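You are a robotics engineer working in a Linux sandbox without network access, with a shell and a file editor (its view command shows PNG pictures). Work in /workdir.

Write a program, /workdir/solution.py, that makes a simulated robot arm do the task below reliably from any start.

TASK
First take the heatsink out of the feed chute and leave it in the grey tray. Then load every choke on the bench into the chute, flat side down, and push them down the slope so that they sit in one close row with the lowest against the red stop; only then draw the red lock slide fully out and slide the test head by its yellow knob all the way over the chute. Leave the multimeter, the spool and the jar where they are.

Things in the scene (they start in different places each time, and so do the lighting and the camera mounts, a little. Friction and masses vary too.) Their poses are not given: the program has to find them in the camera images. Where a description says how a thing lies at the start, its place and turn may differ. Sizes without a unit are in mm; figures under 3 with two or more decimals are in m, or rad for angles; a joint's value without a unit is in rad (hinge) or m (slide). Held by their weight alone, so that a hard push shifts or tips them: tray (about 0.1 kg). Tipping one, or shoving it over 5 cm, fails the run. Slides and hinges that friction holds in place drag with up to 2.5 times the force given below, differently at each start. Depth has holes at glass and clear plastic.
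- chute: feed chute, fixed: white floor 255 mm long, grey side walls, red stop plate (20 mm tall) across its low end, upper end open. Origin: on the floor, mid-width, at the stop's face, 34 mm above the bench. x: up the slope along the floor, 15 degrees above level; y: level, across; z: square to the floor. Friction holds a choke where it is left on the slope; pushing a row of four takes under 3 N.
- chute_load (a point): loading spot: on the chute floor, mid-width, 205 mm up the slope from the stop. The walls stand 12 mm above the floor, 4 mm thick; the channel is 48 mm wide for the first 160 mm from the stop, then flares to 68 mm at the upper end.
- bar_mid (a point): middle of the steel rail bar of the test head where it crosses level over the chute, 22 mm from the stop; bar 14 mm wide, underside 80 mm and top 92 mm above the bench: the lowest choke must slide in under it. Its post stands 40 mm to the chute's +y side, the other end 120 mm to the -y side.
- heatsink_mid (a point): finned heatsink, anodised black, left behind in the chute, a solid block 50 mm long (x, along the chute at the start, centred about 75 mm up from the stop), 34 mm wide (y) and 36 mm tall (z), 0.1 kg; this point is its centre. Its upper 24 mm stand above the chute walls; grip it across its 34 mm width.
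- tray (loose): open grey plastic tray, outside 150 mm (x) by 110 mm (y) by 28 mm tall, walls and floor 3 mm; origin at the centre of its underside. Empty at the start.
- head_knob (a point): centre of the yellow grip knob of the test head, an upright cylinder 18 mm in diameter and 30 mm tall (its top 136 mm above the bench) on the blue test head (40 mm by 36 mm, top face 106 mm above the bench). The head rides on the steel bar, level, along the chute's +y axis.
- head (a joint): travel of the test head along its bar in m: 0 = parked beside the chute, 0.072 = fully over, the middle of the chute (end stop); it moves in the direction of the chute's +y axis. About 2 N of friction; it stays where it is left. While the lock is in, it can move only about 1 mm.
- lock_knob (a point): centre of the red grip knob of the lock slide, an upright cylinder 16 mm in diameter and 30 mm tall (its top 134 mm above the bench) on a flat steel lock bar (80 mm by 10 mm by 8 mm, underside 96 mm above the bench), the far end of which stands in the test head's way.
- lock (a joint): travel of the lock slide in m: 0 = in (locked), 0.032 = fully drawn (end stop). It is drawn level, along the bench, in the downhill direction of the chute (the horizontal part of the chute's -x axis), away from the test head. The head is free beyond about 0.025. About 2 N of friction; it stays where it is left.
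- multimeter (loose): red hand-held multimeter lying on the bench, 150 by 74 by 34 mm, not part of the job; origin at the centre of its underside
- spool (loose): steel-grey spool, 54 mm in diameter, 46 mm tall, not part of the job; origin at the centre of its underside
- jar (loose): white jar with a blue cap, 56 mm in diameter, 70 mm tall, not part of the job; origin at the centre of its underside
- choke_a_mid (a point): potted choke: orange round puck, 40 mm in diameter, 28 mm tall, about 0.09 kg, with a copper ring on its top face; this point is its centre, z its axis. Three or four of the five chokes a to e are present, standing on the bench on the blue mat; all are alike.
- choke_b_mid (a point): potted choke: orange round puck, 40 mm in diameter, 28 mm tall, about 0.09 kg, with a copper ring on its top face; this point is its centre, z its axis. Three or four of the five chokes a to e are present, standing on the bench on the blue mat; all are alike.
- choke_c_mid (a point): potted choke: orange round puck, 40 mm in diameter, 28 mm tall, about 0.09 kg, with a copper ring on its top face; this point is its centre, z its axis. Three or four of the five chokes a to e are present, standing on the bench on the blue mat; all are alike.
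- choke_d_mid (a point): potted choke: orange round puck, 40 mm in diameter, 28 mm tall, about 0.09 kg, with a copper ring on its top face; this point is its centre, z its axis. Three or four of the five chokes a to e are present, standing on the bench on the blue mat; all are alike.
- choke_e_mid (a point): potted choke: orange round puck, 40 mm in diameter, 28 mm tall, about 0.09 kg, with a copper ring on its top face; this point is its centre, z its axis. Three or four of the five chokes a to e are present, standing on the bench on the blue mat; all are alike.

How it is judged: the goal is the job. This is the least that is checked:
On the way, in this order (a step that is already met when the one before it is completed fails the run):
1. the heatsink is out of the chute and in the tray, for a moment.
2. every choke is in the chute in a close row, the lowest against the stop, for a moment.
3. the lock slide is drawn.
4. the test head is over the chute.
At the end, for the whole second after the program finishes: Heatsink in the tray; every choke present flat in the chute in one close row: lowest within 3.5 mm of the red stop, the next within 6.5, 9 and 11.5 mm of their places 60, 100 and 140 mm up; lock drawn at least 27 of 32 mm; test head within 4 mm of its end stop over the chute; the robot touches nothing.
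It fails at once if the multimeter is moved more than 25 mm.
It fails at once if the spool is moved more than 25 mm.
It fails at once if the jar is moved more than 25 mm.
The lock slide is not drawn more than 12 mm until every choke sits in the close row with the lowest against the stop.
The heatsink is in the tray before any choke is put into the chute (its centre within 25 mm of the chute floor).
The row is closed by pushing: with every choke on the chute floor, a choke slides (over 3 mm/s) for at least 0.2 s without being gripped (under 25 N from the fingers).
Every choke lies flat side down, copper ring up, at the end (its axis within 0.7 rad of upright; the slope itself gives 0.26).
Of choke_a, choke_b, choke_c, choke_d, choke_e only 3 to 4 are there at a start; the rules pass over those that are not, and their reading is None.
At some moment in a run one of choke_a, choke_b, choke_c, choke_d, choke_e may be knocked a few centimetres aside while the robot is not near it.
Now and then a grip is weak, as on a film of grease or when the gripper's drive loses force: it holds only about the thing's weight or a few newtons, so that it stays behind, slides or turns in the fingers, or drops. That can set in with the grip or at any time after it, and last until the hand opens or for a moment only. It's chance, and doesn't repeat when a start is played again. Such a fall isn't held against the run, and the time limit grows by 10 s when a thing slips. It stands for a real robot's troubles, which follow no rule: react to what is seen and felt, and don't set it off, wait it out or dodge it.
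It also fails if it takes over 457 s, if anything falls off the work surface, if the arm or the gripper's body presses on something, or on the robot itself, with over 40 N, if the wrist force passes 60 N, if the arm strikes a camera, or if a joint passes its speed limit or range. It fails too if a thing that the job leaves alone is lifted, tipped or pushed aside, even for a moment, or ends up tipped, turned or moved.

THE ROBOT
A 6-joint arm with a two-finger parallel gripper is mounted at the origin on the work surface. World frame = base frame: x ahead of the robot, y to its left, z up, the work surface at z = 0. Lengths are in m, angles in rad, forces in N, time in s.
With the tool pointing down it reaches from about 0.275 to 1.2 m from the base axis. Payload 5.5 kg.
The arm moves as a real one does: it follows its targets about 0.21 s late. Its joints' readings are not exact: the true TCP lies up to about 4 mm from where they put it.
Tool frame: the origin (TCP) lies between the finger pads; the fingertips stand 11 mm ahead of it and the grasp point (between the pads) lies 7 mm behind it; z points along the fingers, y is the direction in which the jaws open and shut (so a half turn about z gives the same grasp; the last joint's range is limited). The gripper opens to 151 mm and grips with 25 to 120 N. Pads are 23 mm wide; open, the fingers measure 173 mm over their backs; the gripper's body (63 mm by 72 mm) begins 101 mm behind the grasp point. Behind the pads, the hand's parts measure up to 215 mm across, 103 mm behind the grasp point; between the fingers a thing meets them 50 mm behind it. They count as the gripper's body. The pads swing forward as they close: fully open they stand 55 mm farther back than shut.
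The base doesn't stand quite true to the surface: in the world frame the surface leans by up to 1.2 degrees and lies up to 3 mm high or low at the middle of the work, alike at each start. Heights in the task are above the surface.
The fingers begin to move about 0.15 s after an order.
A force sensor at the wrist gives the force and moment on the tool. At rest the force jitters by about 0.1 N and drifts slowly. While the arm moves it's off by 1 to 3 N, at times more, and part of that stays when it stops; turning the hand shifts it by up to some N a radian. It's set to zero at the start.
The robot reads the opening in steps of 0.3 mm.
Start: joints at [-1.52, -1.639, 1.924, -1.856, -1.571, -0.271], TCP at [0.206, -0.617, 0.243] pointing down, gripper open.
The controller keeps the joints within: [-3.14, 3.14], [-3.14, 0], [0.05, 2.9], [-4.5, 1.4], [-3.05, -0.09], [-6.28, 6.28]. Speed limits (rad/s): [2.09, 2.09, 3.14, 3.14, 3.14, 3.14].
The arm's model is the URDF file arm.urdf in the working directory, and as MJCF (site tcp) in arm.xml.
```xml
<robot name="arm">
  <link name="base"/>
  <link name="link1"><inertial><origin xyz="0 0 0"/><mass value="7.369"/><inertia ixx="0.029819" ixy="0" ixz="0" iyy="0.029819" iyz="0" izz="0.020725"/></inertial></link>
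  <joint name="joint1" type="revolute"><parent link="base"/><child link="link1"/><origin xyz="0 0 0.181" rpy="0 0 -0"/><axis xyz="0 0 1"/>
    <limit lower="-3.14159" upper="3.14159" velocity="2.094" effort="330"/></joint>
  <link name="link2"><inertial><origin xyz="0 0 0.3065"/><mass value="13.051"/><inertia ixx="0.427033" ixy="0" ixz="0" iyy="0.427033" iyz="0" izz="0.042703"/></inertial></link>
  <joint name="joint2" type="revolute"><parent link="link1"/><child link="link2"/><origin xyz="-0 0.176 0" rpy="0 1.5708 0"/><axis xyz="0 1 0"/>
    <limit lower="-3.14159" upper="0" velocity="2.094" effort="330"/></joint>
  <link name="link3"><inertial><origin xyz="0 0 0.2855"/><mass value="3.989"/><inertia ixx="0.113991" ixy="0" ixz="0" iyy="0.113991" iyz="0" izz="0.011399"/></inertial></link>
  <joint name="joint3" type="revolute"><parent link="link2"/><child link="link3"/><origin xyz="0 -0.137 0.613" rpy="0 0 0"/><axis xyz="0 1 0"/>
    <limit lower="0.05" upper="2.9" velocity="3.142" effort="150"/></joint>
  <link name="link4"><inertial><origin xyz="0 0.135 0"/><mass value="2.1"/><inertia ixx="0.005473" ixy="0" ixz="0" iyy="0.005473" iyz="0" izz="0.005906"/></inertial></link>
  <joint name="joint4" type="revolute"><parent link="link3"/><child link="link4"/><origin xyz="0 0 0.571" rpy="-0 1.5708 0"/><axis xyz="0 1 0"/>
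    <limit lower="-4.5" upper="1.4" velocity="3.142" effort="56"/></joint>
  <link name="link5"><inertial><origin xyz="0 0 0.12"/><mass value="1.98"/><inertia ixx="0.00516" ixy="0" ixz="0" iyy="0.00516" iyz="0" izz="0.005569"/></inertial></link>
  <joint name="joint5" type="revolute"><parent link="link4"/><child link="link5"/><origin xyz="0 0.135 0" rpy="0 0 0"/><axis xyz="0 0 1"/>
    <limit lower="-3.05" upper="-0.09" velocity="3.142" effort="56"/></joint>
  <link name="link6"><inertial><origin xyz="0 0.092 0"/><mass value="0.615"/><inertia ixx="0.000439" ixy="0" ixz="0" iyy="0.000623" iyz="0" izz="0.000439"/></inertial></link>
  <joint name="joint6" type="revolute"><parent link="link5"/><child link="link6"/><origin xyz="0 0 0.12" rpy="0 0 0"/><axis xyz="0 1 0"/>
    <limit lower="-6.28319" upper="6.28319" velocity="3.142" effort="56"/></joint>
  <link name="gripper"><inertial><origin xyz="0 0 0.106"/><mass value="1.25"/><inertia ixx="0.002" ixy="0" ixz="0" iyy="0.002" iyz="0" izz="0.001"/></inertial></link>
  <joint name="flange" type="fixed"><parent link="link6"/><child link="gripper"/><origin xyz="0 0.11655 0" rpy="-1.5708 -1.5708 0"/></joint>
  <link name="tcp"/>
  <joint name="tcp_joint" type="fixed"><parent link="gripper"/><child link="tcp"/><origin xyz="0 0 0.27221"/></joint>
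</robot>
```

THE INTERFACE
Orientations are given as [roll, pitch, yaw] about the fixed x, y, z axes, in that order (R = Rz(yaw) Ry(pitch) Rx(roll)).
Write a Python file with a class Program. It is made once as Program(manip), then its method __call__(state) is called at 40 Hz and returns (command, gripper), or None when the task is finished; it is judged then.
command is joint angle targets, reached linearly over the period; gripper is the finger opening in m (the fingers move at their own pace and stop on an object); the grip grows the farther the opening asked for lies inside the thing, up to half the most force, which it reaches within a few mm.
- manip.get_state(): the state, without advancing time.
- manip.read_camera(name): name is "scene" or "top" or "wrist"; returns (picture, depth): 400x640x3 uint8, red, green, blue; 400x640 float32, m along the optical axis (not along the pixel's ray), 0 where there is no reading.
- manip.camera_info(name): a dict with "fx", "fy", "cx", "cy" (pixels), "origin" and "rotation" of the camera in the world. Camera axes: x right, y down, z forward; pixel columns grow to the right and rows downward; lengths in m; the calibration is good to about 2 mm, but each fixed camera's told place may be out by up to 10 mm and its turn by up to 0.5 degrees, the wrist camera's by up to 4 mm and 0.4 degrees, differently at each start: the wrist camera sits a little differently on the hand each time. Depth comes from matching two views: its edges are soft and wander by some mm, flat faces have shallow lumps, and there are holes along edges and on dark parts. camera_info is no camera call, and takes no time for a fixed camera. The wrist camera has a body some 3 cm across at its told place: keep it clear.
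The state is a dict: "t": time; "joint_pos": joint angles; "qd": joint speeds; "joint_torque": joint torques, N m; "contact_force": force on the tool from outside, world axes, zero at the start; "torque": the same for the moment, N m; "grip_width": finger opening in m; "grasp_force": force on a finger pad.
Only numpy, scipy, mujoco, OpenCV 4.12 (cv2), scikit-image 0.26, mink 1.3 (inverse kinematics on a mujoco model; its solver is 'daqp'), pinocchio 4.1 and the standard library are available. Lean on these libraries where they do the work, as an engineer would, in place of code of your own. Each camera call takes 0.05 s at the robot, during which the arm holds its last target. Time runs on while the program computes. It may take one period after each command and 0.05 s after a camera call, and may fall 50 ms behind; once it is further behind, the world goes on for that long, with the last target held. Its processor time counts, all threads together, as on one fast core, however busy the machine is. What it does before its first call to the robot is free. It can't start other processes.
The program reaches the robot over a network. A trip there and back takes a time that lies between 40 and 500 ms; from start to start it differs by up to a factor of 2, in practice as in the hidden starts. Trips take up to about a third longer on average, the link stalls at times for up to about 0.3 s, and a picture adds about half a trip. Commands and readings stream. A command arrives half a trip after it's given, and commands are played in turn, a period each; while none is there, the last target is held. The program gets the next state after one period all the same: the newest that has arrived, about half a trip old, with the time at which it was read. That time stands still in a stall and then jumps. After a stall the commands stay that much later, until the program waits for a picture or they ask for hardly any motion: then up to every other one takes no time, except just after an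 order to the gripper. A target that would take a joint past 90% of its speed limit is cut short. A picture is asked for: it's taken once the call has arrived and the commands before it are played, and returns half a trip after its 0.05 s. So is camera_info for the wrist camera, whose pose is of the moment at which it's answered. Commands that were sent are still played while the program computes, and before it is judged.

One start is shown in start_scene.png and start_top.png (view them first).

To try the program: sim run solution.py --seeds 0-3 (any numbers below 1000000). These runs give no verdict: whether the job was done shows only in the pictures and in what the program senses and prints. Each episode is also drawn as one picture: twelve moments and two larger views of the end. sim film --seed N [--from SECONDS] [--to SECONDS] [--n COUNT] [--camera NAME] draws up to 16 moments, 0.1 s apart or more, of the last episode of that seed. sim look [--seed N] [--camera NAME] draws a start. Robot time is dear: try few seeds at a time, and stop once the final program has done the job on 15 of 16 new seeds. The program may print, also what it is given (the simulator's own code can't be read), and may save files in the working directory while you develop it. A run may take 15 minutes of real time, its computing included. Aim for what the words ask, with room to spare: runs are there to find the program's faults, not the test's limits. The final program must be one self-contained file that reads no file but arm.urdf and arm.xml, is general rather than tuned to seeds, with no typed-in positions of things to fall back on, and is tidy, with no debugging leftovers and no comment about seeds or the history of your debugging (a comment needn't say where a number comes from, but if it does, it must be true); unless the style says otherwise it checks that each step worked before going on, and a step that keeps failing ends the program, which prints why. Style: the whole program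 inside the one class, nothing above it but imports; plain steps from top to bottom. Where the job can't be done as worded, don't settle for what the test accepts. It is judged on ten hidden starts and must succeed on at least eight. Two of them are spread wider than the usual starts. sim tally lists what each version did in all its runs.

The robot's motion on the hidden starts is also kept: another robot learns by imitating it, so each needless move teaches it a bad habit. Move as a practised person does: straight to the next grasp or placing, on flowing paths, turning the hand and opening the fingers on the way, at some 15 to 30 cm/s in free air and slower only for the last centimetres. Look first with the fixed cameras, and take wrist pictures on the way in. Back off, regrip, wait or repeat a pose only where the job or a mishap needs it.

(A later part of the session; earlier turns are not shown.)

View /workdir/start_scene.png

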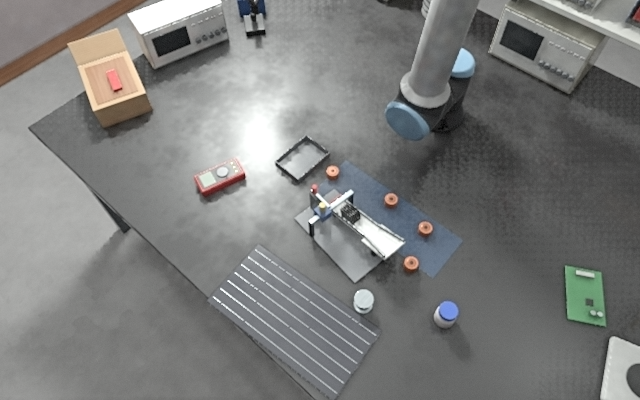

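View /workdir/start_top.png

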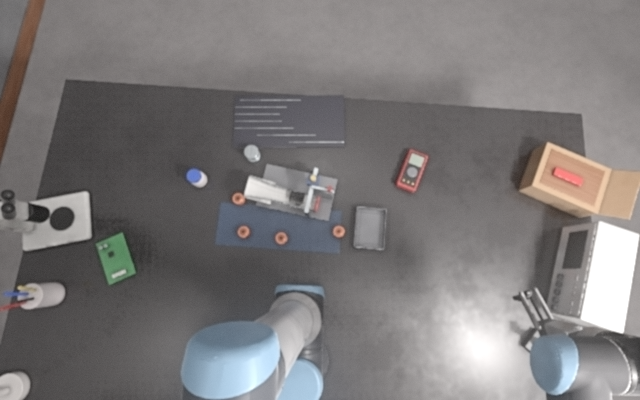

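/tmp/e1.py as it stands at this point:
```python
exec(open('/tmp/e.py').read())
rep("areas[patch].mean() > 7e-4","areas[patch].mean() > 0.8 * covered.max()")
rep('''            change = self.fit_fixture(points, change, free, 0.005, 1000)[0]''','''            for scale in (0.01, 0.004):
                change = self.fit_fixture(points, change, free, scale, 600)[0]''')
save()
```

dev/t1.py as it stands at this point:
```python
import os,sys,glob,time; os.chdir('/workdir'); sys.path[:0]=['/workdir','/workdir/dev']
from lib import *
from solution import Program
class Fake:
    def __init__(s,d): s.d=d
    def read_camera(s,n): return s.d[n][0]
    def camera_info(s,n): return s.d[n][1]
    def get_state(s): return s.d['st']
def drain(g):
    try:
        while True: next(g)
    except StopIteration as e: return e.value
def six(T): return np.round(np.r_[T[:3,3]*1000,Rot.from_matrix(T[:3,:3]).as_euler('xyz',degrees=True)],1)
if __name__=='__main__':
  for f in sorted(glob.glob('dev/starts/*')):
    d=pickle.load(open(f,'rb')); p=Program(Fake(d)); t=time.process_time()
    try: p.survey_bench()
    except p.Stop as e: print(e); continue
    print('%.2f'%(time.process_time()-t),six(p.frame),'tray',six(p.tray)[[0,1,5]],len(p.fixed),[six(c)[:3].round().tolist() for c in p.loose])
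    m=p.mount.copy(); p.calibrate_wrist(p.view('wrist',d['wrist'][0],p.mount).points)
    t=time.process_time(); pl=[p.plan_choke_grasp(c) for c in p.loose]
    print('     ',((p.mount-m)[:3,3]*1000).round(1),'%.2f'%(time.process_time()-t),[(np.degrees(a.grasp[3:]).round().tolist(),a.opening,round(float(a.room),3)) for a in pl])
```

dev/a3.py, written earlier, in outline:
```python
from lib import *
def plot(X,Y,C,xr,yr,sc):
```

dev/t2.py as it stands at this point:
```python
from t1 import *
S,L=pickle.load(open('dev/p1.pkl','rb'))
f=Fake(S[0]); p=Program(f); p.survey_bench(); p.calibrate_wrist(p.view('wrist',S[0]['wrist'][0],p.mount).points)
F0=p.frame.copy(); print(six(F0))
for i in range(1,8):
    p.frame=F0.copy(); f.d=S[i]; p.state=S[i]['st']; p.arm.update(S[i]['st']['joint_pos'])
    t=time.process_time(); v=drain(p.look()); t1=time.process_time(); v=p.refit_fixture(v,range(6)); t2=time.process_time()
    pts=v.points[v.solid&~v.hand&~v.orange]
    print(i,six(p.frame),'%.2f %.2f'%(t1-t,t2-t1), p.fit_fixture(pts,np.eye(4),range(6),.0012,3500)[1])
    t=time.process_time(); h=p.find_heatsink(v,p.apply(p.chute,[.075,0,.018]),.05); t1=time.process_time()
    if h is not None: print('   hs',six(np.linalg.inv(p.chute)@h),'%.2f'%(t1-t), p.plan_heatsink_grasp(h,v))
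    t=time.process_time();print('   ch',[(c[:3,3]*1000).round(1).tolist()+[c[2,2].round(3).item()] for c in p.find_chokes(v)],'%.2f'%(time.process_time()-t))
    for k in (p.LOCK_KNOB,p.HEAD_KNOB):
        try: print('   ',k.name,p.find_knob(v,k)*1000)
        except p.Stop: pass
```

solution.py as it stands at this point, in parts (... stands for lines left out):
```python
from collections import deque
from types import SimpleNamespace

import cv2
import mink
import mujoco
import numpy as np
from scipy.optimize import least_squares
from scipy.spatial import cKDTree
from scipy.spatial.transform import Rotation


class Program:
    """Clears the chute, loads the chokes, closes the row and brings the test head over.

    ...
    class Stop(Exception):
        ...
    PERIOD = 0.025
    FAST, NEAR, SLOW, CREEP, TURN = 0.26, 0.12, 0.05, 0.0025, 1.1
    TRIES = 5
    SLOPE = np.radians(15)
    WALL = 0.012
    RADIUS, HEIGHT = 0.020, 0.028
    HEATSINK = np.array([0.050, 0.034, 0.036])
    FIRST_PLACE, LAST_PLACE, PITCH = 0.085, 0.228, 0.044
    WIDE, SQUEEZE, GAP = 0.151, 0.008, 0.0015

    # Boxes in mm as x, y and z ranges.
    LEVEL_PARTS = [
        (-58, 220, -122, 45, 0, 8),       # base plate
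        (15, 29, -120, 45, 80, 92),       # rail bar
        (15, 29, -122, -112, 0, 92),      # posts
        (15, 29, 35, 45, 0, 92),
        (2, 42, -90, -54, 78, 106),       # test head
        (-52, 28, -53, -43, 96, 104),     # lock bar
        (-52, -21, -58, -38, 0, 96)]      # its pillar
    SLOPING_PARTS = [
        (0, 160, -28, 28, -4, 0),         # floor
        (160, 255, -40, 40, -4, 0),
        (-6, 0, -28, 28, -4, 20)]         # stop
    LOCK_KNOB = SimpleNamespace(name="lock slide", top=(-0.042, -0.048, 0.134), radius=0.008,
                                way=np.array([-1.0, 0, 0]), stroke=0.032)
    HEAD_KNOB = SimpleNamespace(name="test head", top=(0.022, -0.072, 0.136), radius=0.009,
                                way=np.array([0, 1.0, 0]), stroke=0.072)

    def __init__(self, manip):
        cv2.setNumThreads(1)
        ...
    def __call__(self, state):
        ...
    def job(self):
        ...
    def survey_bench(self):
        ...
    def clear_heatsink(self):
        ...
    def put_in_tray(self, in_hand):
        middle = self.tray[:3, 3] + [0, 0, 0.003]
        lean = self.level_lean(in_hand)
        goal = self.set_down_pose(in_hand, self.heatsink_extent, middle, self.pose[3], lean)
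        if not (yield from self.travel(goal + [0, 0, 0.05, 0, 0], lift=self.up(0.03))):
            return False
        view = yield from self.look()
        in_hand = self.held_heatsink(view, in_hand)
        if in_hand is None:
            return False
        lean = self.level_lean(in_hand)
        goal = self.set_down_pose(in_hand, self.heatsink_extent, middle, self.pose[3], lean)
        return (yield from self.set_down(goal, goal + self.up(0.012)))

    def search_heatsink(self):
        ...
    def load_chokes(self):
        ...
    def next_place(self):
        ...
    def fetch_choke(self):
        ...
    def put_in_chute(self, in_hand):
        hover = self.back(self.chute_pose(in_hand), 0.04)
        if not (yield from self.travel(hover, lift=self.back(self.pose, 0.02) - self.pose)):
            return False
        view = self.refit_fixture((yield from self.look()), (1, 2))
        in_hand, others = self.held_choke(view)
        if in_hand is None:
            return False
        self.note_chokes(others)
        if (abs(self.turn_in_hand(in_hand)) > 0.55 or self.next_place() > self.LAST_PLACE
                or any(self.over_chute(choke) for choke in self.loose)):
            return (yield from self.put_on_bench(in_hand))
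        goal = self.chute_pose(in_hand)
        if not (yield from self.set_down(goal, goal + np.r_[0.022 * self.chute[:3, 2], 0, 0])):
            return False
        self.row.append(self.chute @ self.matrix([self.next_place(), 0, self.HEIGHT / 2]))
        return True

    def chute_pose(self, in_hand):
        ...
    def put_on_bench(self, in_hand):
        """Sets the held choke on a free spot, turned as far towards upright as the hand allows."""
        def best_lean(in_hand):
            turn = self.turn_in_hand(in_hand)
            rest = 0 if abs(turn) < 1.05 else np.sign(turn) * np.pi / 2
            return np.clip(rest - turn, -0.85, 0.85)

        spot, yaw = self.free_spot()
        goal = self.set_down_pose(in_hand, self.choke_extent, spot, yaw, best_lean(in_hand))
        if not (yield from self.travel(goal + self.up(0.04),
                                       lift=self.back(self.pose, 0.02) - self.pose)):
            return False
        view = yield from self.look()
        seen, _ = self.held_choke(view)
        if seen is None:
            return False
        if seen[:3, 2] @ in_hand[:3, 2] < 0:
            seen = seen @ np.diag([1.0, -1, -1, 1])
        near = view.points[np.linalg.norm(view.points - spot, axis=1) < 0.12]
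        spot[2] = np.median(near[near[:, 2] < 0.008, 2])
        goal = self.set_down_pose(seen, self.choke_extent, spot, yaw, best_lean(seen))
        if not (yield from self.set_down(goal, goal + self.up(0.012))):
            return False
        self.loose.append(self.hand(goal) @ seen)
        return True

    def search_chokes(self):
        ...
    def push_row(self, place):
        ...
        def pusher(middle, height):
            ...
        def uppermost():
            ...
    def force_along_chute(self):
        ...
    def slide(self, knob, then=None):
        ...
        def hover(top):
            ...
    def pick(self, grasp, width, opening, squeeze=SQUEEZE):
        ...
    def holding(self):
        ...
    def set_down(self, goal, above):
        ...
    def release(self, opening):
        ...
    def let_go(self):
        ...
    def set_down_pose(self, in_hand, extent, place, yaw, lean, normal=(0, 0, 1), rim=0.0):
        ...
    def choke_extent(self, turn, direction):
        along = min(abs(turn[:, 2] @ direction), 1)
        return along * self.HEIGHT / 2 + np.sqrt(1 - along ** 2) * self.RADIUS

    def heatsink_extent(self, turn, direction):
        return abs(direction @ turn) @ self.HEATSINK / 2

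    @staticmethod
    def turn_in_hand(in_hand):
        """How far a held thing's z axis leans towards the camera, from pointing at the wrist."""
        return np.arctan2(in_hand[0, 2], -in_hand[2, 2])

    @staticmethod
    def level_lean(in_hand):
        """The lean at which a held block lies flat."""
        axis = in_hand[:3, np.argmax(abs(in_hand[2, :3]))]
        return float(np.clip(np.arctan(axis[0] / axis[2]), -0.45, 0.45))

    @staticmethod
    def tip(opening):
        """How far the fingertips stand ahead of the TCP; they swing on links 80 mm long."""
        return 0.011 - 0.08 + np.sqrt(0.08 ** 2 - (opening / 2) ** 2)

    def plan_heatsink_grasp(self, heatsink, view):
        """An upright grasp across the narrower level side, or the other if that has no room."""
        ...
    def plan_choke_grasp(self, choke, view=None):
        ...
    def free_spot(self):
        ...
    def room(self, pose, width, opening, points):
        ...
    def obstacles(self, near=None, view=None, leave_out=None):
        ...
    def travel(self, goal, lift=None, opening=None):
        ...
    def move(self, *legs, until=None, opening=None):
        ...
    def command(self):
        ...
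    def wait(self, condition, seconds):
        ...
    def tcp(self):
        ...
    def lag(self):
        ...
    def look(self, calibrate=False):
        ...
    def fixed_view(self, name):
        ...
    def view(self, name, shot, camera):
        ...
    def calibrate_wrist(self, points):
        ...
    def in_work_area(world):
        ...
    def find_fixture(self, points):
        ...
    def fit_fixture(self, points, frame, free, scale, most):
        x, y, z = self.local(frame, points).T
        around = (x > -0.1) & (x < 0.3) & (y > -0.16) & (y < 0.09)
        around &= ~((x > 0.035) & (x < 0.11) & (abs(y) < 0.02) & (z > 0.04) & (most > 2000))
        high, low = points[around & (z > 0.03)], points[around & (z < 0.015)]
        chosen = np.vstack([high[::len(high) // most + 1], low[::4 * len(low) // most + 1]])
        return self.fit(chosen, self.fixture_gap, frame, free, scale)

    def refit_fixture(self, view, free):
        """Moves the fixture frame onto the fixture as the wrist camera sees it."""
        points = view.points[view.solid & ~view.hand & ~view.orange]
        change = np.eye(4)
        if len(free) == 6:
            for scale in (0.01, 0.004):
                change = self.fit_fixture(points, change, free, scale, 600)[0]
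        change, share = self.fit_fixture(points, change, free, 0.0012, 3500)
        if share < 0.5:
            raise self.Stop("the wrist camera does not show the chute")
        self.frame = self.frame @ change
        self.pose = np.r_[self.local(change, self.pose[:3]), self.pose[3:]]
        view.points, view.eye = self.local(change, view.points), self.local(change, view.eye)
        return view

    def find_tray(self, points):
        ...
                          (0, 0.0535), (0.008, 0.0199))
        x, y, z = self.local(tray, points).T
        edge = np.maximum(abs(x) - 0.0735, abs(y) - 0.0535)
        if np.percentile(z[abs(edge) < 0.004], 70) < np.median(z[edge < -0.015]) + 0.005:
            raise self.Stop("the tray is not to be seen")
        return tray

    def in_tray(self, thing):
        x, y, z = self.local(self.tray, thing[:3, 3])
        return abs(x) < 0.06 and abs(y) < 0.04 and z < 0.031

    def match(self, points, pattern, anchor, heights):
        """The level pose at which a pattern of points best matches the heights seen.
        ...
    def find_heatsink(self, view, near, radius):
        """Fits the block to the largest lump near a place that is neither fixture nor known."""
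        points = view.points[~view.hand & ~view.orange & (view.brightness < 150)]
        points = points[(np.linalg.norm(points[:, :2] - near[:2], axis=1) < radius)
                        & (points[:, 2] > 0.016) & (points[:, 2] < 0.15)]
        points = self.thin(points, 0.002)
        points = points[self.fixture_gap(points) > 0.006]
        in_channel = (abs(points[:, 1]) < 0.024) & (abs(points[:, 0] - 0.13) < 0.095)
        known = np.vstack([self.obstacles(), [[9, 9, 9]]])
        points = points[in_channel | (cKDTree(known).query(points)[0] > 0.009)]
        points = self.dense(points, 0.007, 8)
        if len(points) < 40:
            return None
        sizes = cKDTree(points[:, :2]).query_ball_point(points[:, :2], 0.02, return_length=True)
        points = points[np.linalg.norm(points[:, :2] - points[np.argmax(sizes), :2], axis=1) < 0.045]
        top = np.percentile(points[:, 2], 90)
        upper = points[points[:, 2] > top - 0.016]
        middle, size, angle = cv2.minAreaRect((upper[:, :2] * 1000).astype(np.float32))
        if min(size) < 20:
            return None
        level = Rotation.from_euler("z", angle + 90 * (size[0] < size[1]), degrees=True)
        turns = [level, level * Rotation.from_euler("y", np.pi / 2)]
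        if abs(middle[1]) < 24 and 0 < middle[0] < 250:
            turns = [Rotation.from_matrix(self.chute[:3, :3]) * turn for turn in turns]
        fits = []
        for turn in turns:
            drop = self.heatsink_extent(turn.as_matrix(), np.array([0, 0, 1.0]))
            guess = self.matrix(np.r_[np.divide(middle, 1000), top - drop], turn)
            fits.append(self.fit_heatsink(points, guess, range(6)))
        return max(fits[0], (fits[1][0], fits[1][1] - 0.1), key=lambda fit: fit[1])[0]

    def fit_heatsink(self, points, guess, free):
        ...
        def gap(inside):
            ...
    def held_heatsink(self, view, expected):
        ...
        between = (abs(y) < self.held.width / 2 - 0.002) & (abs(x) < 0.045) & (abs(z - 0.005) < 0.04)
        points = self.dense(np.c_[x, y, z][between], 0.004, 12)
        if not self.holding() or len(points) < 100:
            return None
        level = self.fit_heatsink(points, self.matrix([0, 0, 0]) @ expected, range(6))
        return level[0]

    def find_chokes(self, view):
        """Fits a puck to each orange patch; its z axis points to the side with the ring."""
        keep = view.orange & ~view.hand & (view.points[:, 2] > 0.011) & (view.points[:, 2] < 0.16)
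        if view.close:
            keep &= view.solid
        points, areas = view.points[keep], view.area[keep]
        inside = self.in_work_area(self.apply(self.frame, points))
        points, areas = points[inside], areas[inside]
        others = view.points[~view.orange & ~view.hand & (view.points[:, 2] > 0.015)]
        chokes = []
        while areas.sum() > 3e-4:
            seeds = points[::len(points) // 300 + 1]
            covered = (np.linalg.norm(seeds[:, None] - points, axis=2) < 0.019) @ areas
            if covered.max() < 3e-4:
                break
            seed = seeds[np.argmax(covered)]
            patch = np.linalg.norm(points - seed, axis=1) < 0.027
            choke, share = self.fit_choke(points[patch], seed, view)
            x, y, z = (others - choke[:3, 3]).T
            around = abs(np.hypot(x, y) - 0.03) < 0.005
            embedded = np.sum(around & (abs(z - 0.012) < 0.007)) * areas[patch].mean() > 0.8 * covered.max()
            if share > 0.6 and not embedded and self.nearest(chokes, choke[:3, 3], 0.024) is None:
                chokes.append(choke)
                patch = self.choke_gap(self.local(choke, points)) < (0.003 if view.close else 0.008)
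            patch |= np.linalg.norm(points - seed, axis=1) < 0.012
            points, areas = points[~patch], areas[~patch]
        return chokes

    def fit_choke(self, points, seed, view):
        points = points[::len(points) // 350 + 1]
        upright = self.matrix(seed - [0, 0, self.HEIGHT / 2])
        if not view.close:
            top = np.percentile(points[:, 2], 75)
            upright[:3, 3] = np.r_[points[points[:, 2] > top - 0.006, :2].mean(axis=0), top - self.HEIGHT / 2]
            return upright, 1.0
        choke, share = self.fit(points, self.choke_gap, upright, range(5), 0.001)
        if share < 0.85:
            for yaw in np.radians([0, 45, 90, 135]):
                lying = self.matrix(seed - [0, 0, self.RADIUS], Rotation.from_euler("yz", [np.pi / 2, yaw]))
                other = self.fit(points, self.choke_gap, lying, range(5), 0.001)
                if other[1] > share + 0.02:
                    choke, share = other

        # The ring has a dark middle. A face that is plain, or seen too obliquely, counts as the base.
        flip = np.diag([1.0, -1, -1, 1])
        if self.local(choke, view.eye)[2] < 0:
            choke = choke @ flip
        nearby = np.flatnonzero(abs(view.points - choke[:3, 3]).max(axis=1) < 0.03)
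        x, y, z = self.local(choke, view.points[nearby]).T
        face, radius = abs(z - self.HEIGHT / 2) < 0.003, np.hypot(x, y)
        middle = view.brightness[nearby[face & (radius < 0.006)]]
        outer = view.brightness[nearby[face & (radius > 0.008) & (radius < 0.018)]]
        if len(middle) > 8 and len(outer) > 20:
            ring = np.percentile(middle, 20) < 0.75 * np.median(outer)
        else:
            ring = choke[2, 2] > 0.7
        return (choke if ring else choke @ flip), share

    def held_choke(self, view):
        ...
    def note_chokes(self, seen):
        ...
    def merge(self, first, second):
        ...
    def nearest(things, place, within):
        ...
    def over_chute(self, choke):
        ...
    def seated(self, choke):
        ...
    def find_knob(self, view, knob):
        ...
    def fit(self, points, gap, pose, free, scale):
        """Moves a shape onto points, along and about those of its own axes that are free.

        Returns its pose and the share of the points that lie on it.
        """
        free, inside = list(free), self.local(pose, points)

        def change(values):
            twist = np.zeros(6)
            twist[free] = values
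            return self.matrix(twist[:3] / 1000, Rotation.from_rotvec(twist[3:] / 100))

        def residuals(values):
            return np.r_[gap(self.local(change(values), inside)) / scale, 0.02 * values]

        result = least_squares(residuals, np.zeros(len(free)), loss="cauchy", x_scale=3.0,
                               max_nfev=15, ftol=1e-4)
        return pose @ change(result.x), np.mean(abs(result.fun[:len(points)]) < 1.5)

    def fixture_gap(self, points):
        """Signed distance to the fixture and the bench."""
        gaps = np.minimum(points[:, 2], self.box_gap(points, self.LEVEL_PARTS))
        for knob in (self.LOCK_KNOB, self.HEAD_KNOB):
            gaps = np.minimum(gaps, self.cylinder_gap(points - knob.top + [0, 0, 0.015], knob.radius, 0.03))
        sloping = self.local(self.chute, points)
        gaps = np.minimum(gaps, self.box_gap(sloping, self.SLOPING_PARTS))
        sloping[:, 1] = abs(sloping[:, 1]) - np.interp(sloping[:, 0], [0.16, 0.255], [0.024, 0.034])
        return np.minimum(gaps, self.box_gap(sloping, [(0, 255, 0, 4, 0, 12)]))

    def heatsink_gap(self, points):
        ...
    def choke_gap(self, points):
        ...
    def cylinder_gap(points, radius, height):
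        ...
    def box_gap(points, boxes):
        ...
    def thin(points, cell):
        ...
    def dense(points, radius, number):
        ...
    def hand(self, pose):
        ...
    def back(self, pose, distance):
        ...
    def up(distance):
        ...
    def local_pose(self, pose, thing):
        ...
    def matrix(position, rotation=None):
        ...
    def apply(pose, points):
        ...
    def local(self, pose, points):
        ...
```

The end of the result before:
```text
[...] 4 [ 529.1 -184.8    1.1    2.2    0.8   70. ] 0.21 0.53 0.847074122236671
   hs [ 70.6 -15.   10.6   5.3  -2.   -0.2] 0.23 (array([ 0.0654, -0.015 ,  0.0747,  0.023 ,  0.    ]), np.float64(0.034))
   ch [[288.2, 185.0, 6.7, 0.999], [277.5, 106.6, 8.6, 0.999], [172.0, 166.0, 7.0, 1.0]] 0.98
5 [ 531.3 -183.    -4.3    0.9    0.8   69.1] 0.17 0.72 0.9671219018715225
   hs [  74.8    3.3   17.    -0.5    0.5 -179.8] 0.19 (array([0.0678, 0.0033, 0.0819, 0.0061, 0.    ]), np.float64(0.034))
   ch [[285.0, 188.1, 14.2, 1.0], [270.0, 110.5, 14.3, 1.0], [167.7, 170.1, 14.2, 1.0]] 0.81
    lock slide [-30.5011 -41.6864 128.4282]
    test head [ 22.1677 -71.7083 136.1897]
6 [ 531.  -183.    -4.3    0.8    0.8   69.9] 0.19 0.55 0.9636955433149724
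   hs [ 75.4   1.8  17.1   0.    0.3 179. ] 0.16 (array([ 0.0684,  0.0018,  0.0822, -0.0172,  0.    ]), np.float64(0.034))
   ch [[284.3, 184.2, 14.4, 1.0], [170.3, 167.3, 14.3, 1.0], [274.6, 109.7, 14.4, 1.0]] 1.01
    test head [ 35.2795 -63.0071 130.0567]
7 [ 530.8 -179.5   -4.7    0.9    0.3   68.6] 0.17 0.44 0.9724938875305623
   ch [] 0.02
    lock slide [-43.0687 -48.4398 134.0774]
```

```bash
cd /workdir; cat > /tmp/e1.py <<'E'
exec(open('/tmp/e.py').read())
between('''        free, inside = list(free), self''','    def fixture_gap','''        free, step = list(free), 0.0004
        for _ in range(12):
            inside = self.local(pose, points)
            gaps, *shifted = gap(np.vstack([inside, *(inside + step * np.eye(3)[:, None])])).reshape(4, -1)
            normals = (shifted - gaps).T / step
            slopes = np.c_[normals, np.cross(inside, normals) / 0.1][:, free]
            weighted = slopes / (1 + (gaps[:, None] / scale) ** 2) ** 1.5
            twist = np.zeros(6)
            twist[free] = np.linalg.solve(
                np.einsum("ij,ik", weighted, slopes) + 0.1 * np.eye(len(free)), np.einsum("ij,i", weighted, gaps))
            pose = pose @ self.matrix(twist[:3], Rotation.from_rotvec(twist[3:] / 0.1))
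            if abs(twist).max() < 0.04 * scale:
                break
        return pose, np.mean(abs(gaps) < 1.5 * scale)

''')
rep("from scipy.optimize import least_squares\n","")
rep(" & (z > 0.04) & (most > 2000))"," & (z > 0.04))")
rep("""        if self.local(choke, view.eye)""","""        if self.local(choke, view.eye)""")
rep("""            x, y, z = (others - choke[:3, 3]).T
""","""            x, y, z = (others[abs(others[:, 0] - seed[0]) < 0.05] - choke[:3, 3]).T
""")
rep("""        nearby = np.flatnonzero(abs(view.points - choke[:3, 3]).max(axis=1) < 0.03)""","""        nearby = np.flatnonzero((abs(view.points[:, 0] - seed[0]) < 0.04) & (abs(view.points[:, 1] - seed[1]) < 0.04))""")
rep("covered = (np.linalg.norm(seeds[:, None] - points, axis=2) < 0.019) @ areas","covered = cKDTree(points).query_ball_point(seeds, 0.019, return_length=True) * np.median(areas)")
rep("seeds = points[::len(points) // 300 + 1]","seeds = points[::len(points) // 200 + 1]")
rep("0.0012, 3500","0.0012, 2000")
save()
E
python /tmp/e1.py; cd dev; python t1.py | grep tray | cut -c1-90; python t2.py
```

```text
1.12 [ 523.5 -181.7    0.6    0.5    0.3   68.8] tray [-162.8  104.5   90. ] 5362 [[275.0,
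1.05 [621.4 -59.4  -4.2  -0.3   0.6  80.7] tray [-166.3  158.2  -80. ] 5818 [[433.0, 232.0
0.76 [ 571.7 -103.2  -15.     0.1   -0.1   71.4] tray [-247.    63.1  100. ] 5675 [[296.0,
0.75 [592.6 -74.8 -10.6   0.1   0.5  88.8] tray [-246.5   80.3   95. ] 6047 [[177.0, 137.0
0.72 [546.8 -97.8   5.6   0.8   0.5  70.8] tray [-190.4   74.1  -70. ] 5514 [[305.0, 117.0
0.54 [ 569.1 -151.2    6.1    0.8    0.7   74.6] tray [-112.1  155.   -85. ] 5625 [[278.0,
0.63 [ 536.8 -123.9    0.7    0.5    0.8   72.4] tray [-229.2  -14.8  -80. ] 5618 [[313.0,
0.69 [ 601.5 -178.4   -0.5    0.1    0.7   77.1] tray [-182.6   19.1  115. ] 5646 [[366.0,
0.91 [ 581.5 -178.2   -1.3    0.8    1.    85. ] tray [-215.9  143.2   85. ] 6793 [[20.0, 
0.80 [ 590.6 -177.5   -3.8   -0.4    0.1   71.3] tray [-164.   164.2  -75. ] 5540 [[380.0,
0.74 [613.7 -75.9  -6.4   0.2  -0.   84.5] tray [-250.5   24.8 -100. ] 5648 [[37.0, 181.0,
0.80 [540.4 -22.6  -6.3   0.    0.6  72.2] tray [-173.3   25.5  -70. ] 5565 [[205.0, 277.0
0.78 [612.9 -89.4  -4.9  -0.1   0.5  68.8] tray [-240.5   89.1  -70. ] 5634 [[195.0, 304.0
[ 523.9 -181.2    1.3    0.7    0.4   69.1]
1 [ 529.6 -181.9   -3.2    0.9    0.7   69.3] 0.05 0.14 0.9688029020556227
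   hs [74.9  3.3 15.   2.3 -1.3  1.6] 0.07 (array([0.0685, 0.0033, 0.0801, 0.0377, 0.    ]), np.float64(0.034))
   ch [[169.2, 168.5, 14.1, 1.0]] 0.04
    lock slide [-44.1892 -47.7694 133.923 ]
    test head [ 21.9769 -70.4433 136.045 ]
2 [ 530.5 -183.2   -2.5    1.7   -0.1   70.1] 0.14 0.28 0.8409272581934453
   hs [ 76.3   4.3  14.9  -2.8   0.1 178.2] 0.07 (array([ 0.0699,  0.0043,  0.0803, -0.0172,  0.    ]), np.float64(0.034))
   ch [[172.1, 167.1, 8.9, 1.0], [275.9, 107.4, 8.6, 1.0], [288.6, 185.1, 7.3, 1.0]] 0.06
3 [ 523.  -188.8   -0.8    1.5    0.9   68.1] 0.19 0.24 0.896796218487395
   hs [82.4  2.8 12.6  6.2 -1.8  0.6] 0.07 (array([0.0764, 0.0028, 0.0797, 0.0408, 0.    ]), np.float64(0.034))
   ch [[288.9, 191.1, 10.8, 1.0], [281.2, 109.1, 11.6, 1.0], [175.4, 168.4, 10.7, 1.0]] 0.07
4 [ 527.3 -185.5    1.2    2.1    0.9   69. ] 0.19 0.24 0.8256476683937823
   hs [ 70.6 -14.5   9.9   8.5  -3.    0.4] 0.03 (array([ 0.0657, -0.0145,  0.074 ,  0.0526,  0.    ]), np.float64(0.034))
   ch [[286.0, 188.4, 7.2, 1.0], [274.0, 106.9, 8.9, 1.0], [171.3, 167.7, 7.2, 1.0]] 0.07
5 [ 530.8 -183.5   -4.4    0.8    0.8   69.9] 0.14 0.22 0.9589180913498342
   hs [ 75.3   1.9  16.9  -0.3   0.4 179.1] 0.04 (array([ 0.0684,  0.0019,  0.082 , -0.0142,  0.    ]), np.float64(0.034))
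   ch [[285.5, 187.8, 14.5, 1.0], [275.5, 109.6, 14.5, 1.0], [170.8, 164.1, 14.4, 1.0]] 0.04
    lock slide [-31.4262 -40.9979 125.4693]
    test head [ 21.8552 -72.4522 136.1919]
6 [ 531.  -183.    -4.3    0.8    0.8   69.8] 0.13 0.22 0.966190833959429
   hs [ 75.5   2.   17.2  -0.5   0.2 179. ] 0.04 (array([ 0.0684,  0.002 ,  0.0823, -0.0141,  0.    ]), np.float64(0.034))
   ch [[288.6, 184.2, 14.5, 1.0], [276.7, 107.7, 14.4, 1.0], [170.2, 165.0, 14.4, 1.0]] 0.05
    test head [ 21.9483 -72.8397 128.4595]
7 [ 530.8 -179.5   -4.7    0.9    0.4   68.7] 0.12 0.17 0.9669926650366748
   ch [] 0.01
    lock slide [-43.1148 -48.424  134.084 ]
```

```bash
cd /workdir; cat > /tmp/e1.py <<'E'
exec(open('/tmp/e.py').read())
rep("(-58, 220, -122, 45, 0, 8),  ","(-58, 220, -122, 45, -40, 8),")
rep("(0, 160, -28, 28, -4, 0),  ","(0, 160, -28, 28, -22, 0), ")
rep("(160, 255, -40, 40, -4, 0)","(160, 255, -40, 40, -22, 0)")
rep("# Boxes in mm as x, y and z ranges.","# Boxes in mm as x, y and z ranges. Plates are made thick so that no fit settles on an underside.")
save()
E
python /tmp/e1.py; cd dev; python t2.py; cat > t3.py <<'E'
from t1 import *
os.chdir('dev'); from a3 import plot,cm; os.chdir('..')
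def resid(p,vs,name='dev/o.png'):
    rows=[]
    for v in vs:
        P=v.points[v.solid&~v.hand&~v.orange]; P=P[(abs(P[:,0]-.1)<.2)&(abs(P[:,1]+.04)<.1)]; P=P[np.argsort(P[:,2])]; g=p.fixture_gap(P)*1000; P=P*1000
        k=(P[:,0]>105)&(P[:,0]<150)|(P[:,0]>32)&(P[:,0]<38); Q=p.local(p.chute,P[k]/1000)*1000
        rows.append(np.hstack([plot(P[:,0],P[:,1],cm(g,-3,3),(-80,270),(-130,60),3),plot(Q[:,1],Q[:,2],cm(Q[:,0],30,160),(-40,40),(-20,37),10)]))
    cv2.imwrite(name,np.vstack(rows))
if __name__=='__main__':
  S,L=pickle.load(open('dev/p1.pkl','rb'))
  f=Fake(S[0]); p=Program(f); p.survey_bench(); p.calibrate_wrist(p.view('wrist',S[0]['wrist'][0],p.mount).points); vs=[]
  for i in (1,2,5):
    f.d=S[i]; p.state=S[i]['st']; p.arm.update(S[i]['st']['joint_pos'])
    vs.append(p.refit_fixture(drain(p.look()),range(6)))
  resid(p,vs)
E
python t3.py
```

View /workdir/dev/o.png

```text
[ 523.2 -180.8    0.5    0.8    0.4   69. ]
1 [ 529.7 -181.9   -3.3    0.9    0.7   69.3] 0.05 0.10 0.9685458504718123
   hs [74.9  3.7 15.4  1.6 -0.4  2.2] 0.07 (array([0.0684, 0.0037, 0.0804, 0.0439, 0.    ]), np.float64(0.034))
   ch [[169.1, 168.5, 14.2, 1.0]] 0.06
    lock slide [-44.2254 -47.7366 134.0557]
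    test head [ 21.9333 -70.4327 136.1138]
2 [ 530.8 -182.2   -2.9    0.9    0.7   69.2] 0.21 0.17 0.9834091517259834
   hs [ 74.8   4.8  16.5  -4.1   1.5 179.2] 0.08 (array([0.068 , 0.0048, 0.0815, 0.0077, 0.    ]), np.float64(0.034))
   ch [[167.3, 169.6, 14.1, 1.0], [272.8, 111.6, 14.2, 1.0], [276.7, 190.3, 9.3, 0.087]] 0.10
3 [ 531.2 -182.3   -3.1    0.9    0.7   69.3] 0.19 0.23 0.97971328103868
   hs [74.5  5.8 17.2  6.1 -2.1 -0.8] 0.09 (array([0.0675, 0.0058, 0.082 , 0.0177, 0.    ]), np.float64(0.034))
   ch [[285.1, 188.6, 14.3, 1.0], [273.9, 110.6, 14.3, 1.0], [168.4, 169.8, 14.3, 1.0]] 0.09
4 [ 531.2 -183.4   -2.3    0.8    0.8   69.3] 0.19 0.17 0.9841886988076723
   hs [ 73.1 -13.6  14.    8.9  -3.2   0.4] 0.04 (array([ 0.067 , -0.0136,  0.0786,  0.0552,  0.    ]), np.float64(0.034))
   ch [[284.2, 189.6, 14.3, 1.0], [275.0, 109.3, 14.3, 1.0], [168.0, 169.1, 14.3, 1.0]] 0.07
5 [ 530.8 -183.4   -4.4    0.8    0.8   69.9] 0.21 0.17 0.9599387598877265
   hs [ 75.3   1.9  16.9  -0.2   0.4 179.1] 0.07 (array([ 0.0684,  0.0019,  0.082 , -0.0135,  0.    ]), np.float64(0.034))
   ch [[285.4, 187.8, 14.3, 1.0], [275.4, 109.5, 14.4, 1.0], [170.7, 164.0, 14.3, 1.0]] 0.07
    lock slide [-31.3372 -41.1433 125.607 ]
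    test head [ 21.811  -72.4679 136.2456]
6 [ 531.3 -183.    -4.3    0.9    0.8   69.8] 0.15 0.16 0.9549211119459053
   hs [ 75.3   2.3  17.   -0.6   0.2 179.4] 0.05 (array([ 0.0683,  0.0023,  0.0821, -0.0076,  0.    ]), np.float64(0.034))
   ch [[288.4, 184.7, 14.4, 1.0], [276.5, 108.1, 14.3, 1.0], [170.9, 165.0, 14.3, 1.0]] 0.06
    test head [ 21.8913 -72.4942 128.4752]
7 [ 530.8 -179.6   -4.8    0.9    0.4   68.6] 0.16 0.16 0.9700488997555012
   ch [] 0.01
    lock slide [-43.0787 -48.4449 134.0707]
```

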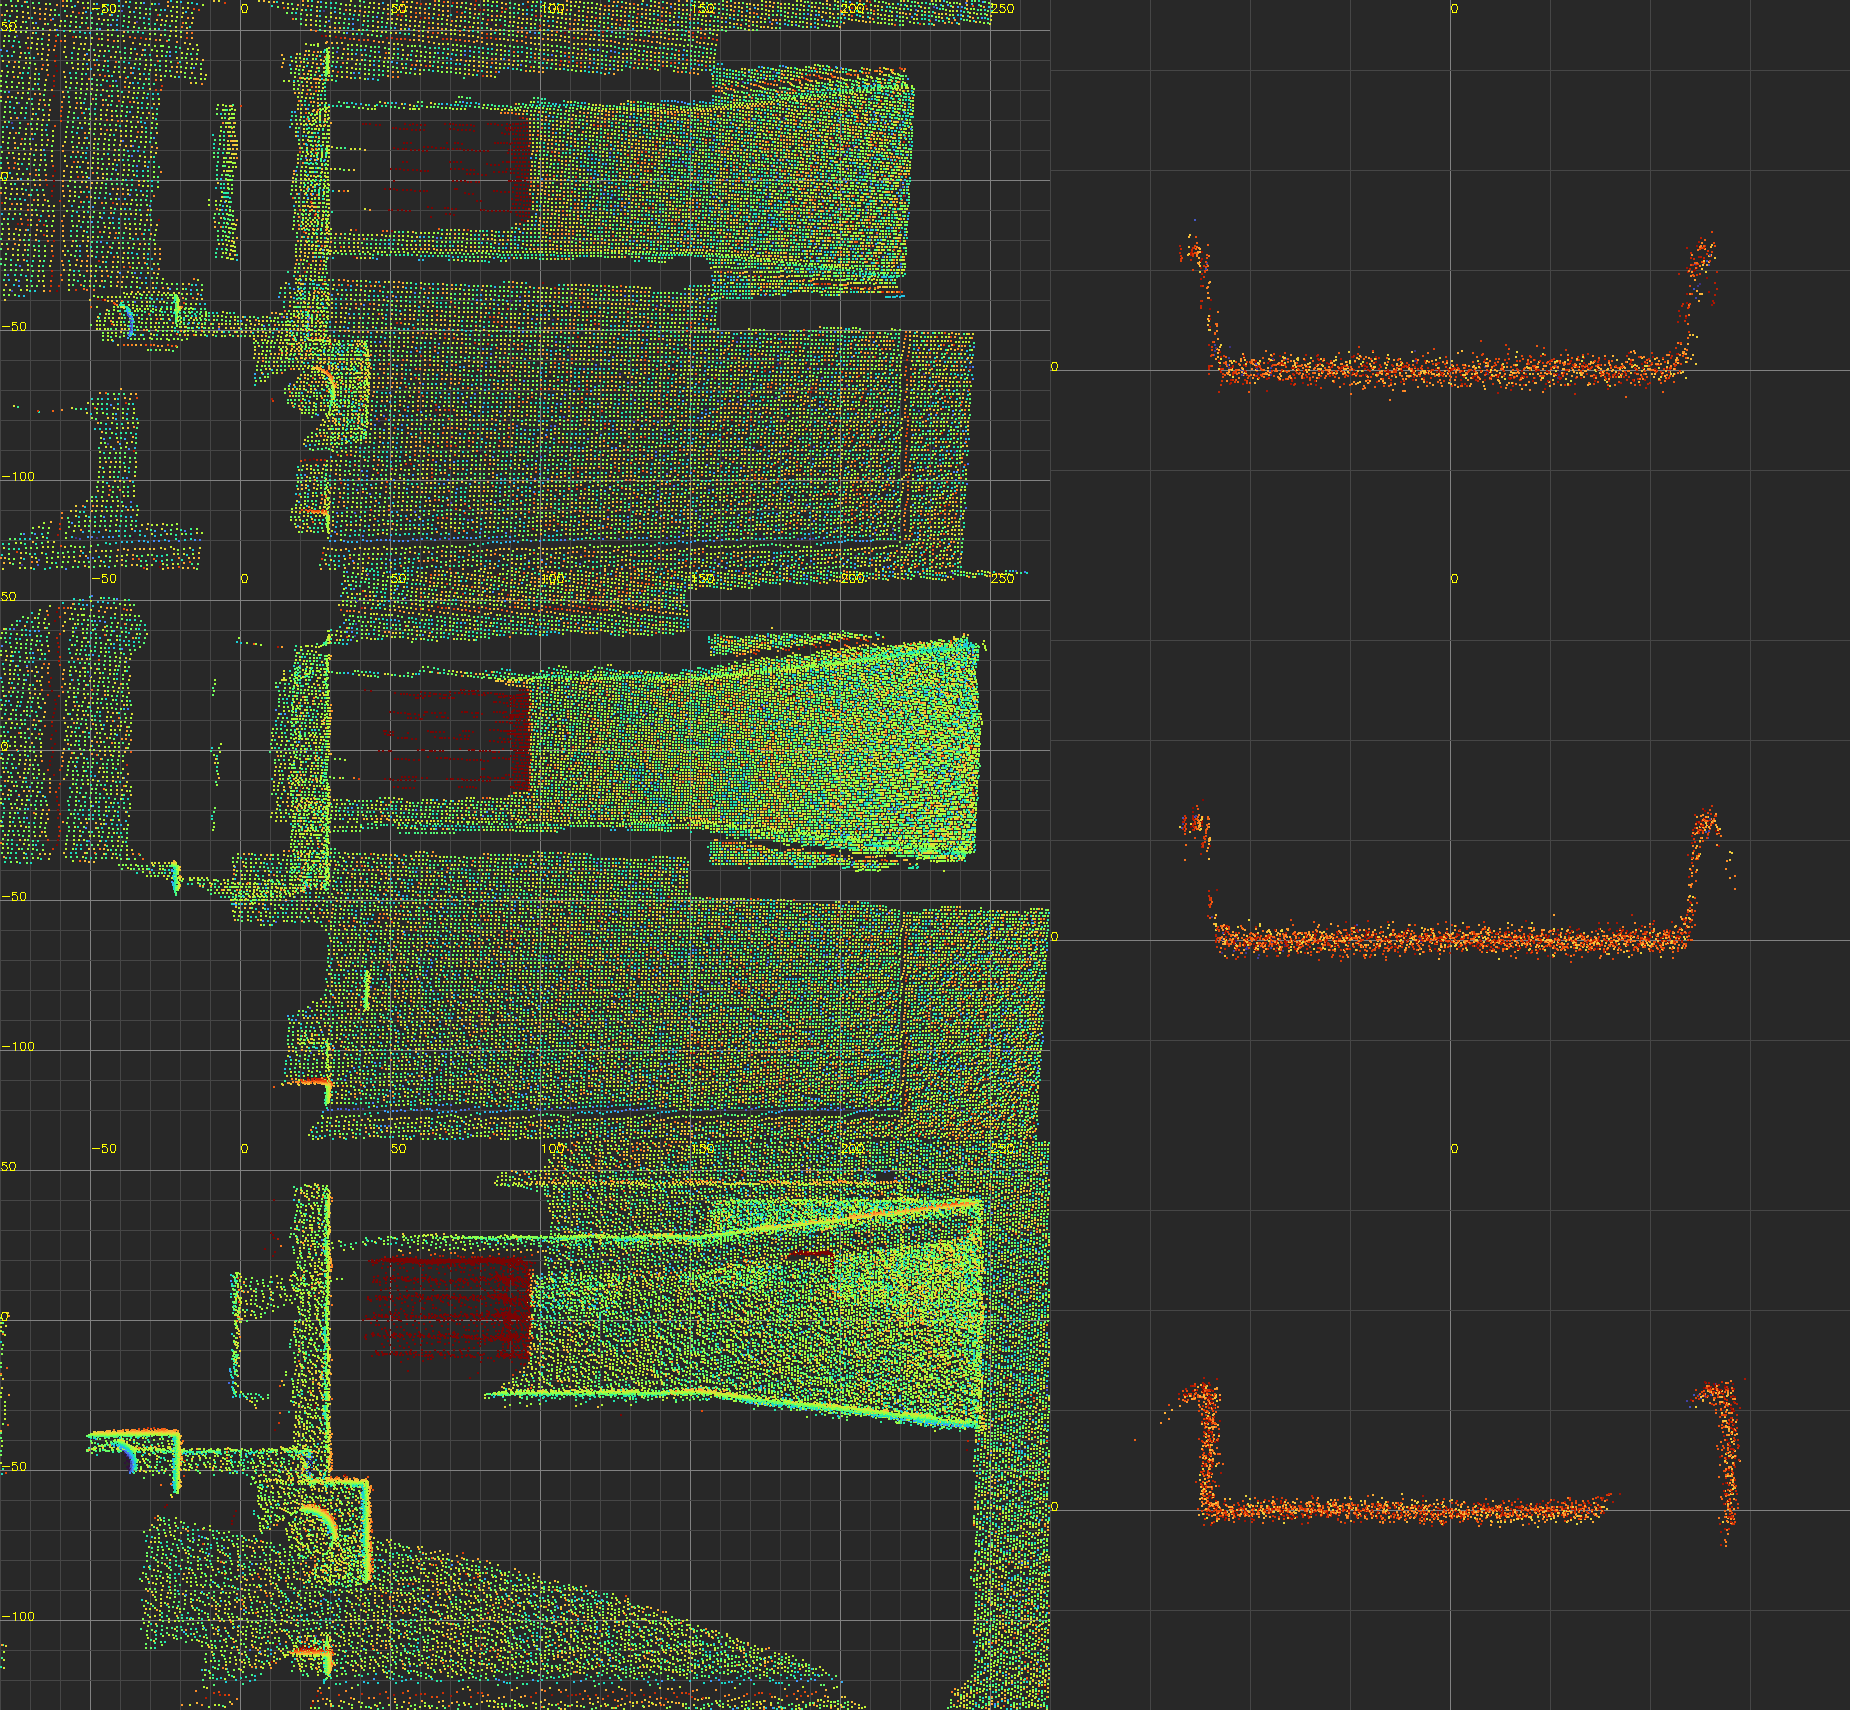

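```bash
cd /workdir; cat > /tmp/e1.py <<'E'
exec(open('/tmp/e.py').read())
rep("(-58, 220, -122, 45, -40, 8),","(-60, 221, -121, 46, -40, 8),")
rep("(15, 29, -122, -112, 0, 92)","(15, 29, -120, -110, 0, 92)")
rep("top=(-0.042, -0.048","top=(-0.0435, -0.048")
between("        top = np.percentile(points[:, 2], 90)","    def find_chokes",'''        x, y, _ = np.median(points, axis=0)
        support = self.chute if abs(y) < 0.024 and 0 < x < 0.25 else np.eye(4)
        points = self.local(support, points)
        top = np.percentile(points[:, 2], 92)
        upper = points[points[:, 2] > top - 0.012, :2]
        middle, size, angle = cv2.minAreaRect((upper * 1000).astype(np.float32))
        if min(size) < 20:
            return None
        on_end = max(size) < 43 and top > 0.044
        turn = Rotation.from_euler("yz", [90 * on_end, angle + 90 * (size[0] < size[1])], degrees=True)
        drop = self.heatsink_extent(turn.as_matrix(), np.array([0, 0, 1.0]))
        return support @ self.matrix(np.r_[np.divide(middle, 1000), top - drop], turn)

    def held_heatsink(self, view, expected):
        """The heatsink's pose in the hand, or None if it is gone."""
        def gap(inside):
            # Points down between the fins count for little.
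            gaps = self.heatsink_gap(inside)
            return np.where(gaps > 0, gaps, 0.35 * gaps)

        x, y, z = self.local(self.hand(self.pose), view.points).T
        between = (abs(y) < self.held.width / 2 - 0.002) & (abs(x) < 0.045) & (abs(z - 0.005) < 0.04)
        points = self.dense(np.c_[x, y, z][between], 0.004, 12)
        if not self.holding() or len(points) < 100:
            return None
        jaws = np.argmax(abs(expected[1, :3]))
        free = [axis for axis in range(3) if axis != jaws] + [3 + jaws]
        for scale in (0.006, 0.002):
            expected = self.fit(points[::len(points) // 600 + 1], gap, expected, free, scale)[0]
        return expected

''')
rep('''        if view.close:
            keep &= view.solid
''','')
between("        upright = self.matrix(seed","        # The ring has",'''        top = np.percentile(points[:, 2], 75)
        middle = points[points[:, 2] > top - 0.006, :2].mean(axis=0)
        upright = self.matrix(np.r_[middle, top - self.HEIGHT / 2])
        if not view.close:
            return upright, 1.0
        choke, share = self.fit(points, self.choke_gap, upright, range(5), 0.0012)
        if share < 0.85:
            for yaw in np.radians([0, 45, 90, 135]):
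                lying = self.matrix(np.r_[middle, top - self.RADIUS], Rotation.from_euler("yz", [np.pi / 2, yaw]))
                lying = self.fit(points, self.choke_gap, lying, range(5), 0.003)[0]
                lying, other = self.fit(points, self.choke_gap, lying, range(5), 0.0012)
                if other > share + 0.04:
                    choke, share = lying, other

''')
rep('''        middle = self.tray[:3, 3] + [0, 0, 0.003]
''','''        middle = self.tray[:3, 3] + [0, 0, 0.003]
''')
rep('''        if in_hand is None:
            return False
        lean = self.level_lean''','''        if in_hand is None:
            return False
        middle[2] = self.ground(view, middle, 0.05)
        lean = self.level_lean''')
rep('''        near = view.points[np.linalg.norm(view.points - spot, axis=1) < 0.12]
        spot[2] = np.median(near[near[:, 2] < 0.008, 2])
''','''        spot[2] = self.ground(view, spot, 0.08)
''')
rep('''    def in_tray(''','''    @staticmethod
    def ground(view, place, radius):
        """The height of the level ground seen round a place."""
        near = view.points[np.linalg.norm(view.points - place, axis=1) < radius, 2]
        near = near[near < place[2] + 0.008]
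        return np.median(near) if len(near) > 50 else place[2] + 0.002

    def in_tray(''')
save()
E
python /tmp/e1.py; cd dev; sed -i 's/(c\[:3,3\]\*1000)/((p.frame@c)[:3,3]*1000)/' t2.py; python t2.py | grep -v "lock\|head"
cat > wrap.py <<'E'

import pickle as _pk, time as _tm
_Base=Program
def _six(T): return np.round(np.r_[T[:3,3]*1000,Rotation.from_matrix(T[:3,:3]).as_euler('xyz',degrees=True)],1).tolist()
def _ch(T): return np.round(T[:3,3]*1000,1).tolist()+np.round(T[:3,2],2).tolist()
class _Tap:
    def __init__(s,m,o): s.m=m; s.o=o
    def get_state(s): return s.m.get_state()
    def camera_info(s,n): return s.m.camera_info(n)
    def read_camera(s,n):
        r=s.m.read_camera(n); s.o._shots.append(dict(name=n,shot=r,t=s.o.state['t'],pose=getattr(s.o,'pose',None),frame=getattr(s.o,'frame',None),st=s.m.get_state())); return r
class Program(_Base):
    def __init__(s,m):
        s._shots=[]; s._log=[]; s._txt=[]; s._tag=''; s._pk=0; super().__init__(_Tap(m,s))
    def say(s,*a): s._txt.append('%.1f '%s.state['t']+' '.join(map(str,a)))
    def __call__(s,st):
        try: r=super().__call__(st)
        except Exception:
            import traceback; print(traceback.format_exc()); r=None
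        if r is not None: s._log.append((st,r,s.pose))
        else:
            n='/workdir/dev/logs/%d'%(_tm.time()*10%1e7); print(n)
            open(n+'.txt','w').write('\n'.join(s._txt)+'\n')
            _pk.dump(dict(shots=s._shots,log=s._log,attrs={k:getattr(s,k,None) for k in ('lens','mount','placed','fixed','tray','bench','count')}),open(n+'.pkl','wb'))
        return r
    def refit_fixture(s,v,free):
        f=s.frame; v=super().refit_fixture(v,free); s.say('refit',_six(np.linalg.inv(f)@s.frame)); return v
    def find_chokes(s,v):
        r=super().find_chokes(v); s.say('chokes',[(['S']+_ch(np.linalg.inv(s.chute)@c)) if s.seated(c) else _ch(c) for c in r]); return r
    def held_choke(s,v):
        r=super().held_choke(v); s.say('held',None if r[0] is None else _ch(r[0])); return r
    def held_heatsink(s,v,e):
        r=super().held_heatsink(v,e); s.say('heldhs',_six(e),None if r is None else _six(r)); return r
    def find_heatsink(s,*a):
        r=super().find_heatsink(*a); s.say('hs',None if r is None else _six(r)); return r
    def find_knob(s,v,k):
        r=super().find_knob(v,k); s.say(k.name,(r*1000).round(1)); return r
    def pick(s,g,*a,**k):
        r=yield from super().pick(g,*a,**k); s.say('pick',g.round(3),a,r,round(s.state['grip_width'],4),round(s.state['grasp_force'],1)); return r
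    def set_down(s,g,a):
        r=yield from super().set_down(g,a); s.say('set_down',g.round(3),r); return r
    def push_row(s,p):
        s.say('push',p); r=yield from super().push_row(p); s.say('pushed',r); return r
E
cat > go.sh <<'E'
#!/bin/bash
cd /workdir; mkdir -p dev/logs; cat solution.py dev/wrap.py $2 > dev/dbg.py; sim run dev/dbg.py --seeds $1
E
chmod +x go.sh
```

```text
[ 523.7 -181.     0.5    0.6    0.4   69.1]
1 [ 529.7 -181.9   -3.3    0.9    0.7   69.3] 0.04 0.08 0.9695062923523717
   hs [ 75.1   3.6  15.1   0.    0.  179.5] 0.04 (array([ 0.0687,  0.0036,  0.0802, -0.0081,  0.    ]), np.float64(0.034))
   ch [[430.6, 35.3, 11.5, 1.0]] 0.02
2 [ 530.8 -182.3   -2.8    0.9    0.8   69.2] 0.14 0.19 0.9836767460529837
   hs [ 73.5   3.5  16.6   0.    0.  179.7] 0.04 (array([ 0.0667,  0.0035,  0.0813, -0.0055,  0.    ]), np.float64(0.034))
   ch [[432.1, 35.2, 11.6, 1.0], [523.8, 112.9, 9.7, 1.0], [450.5, 145.5, 6.1, 0.095]] 0.11
3 [ 531.3 -182.6   -3.3    0.9    0.7   69.4] 0.14 0.23 0.9816067081417366
   hs [72.3  1.8 16.   0.   0.   0.8] 0.04 (array([0.0656, 0.0018, 0.0804, 0.0133, 0.    ]), np.float64(0.034))
   ch [[454.2, 150.6, 10.5, 1.0], [524.0, 112.7, 9.3, 1.0], [432.0, 35.8, 11.5, 1.0]] 0.05
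4 [ 531.3 -183.5   -2.3    0.9    0.8   69.3] 0.14 0.20 0.9834110938310006
   hs [71.9 -9.9 16.6  0.   0.   5. ] 0.03 (array([ 0.0651, -0.0099,  0.0809,  0.0846,  0.    ]), np.float64(0.034))
   ch [[454.9, 149.8, 10.6, 1.0], [524.0, 111.7, 9.7, 1.0], [432.6, 34.1, 11.9, 1.0]] 0.05
5 [ 531.4 -183.    -4.3    0.9    0.8   69.1] 0.16 0.23 0.9716885743174924
   hs [73.6  2.7 17.2  0.   0.   0.2] 0.04 (array([0.0667, 0.0027, 0.0819, 0.0032, 0.    ]), np.float64(0.034))
   ch [[455.3, 150.4, 8.5, 1.0], [524.9, 110.8, 7.6, 1.0], [433.0, 34.3, 9.9, 1.0]] 0.05
6 [ 532.1 -182.7   -4.4    0.8    0.8   69.2] 0.14 0.22 0.9671199011124846
   hs [ 74.5   1.8  17.4   0.    0.  179.4] 0.04 (array([ 0.0675,  0.0018,  0.0822, -0.0101,  0.    ]), np.float64(0.034))
   ch [[455.6, 150.7, 8.6, 1.0], [525.9, 111.5, 7.6, 1.0], [433.6, 34.0, 10.1, 1.0]] 0.06
7 [ 530.8 -179.3   -4.7    0.9    0.4   68.9] 0.14 0.18 0.9697247706422019
   ch [] 0.01
```

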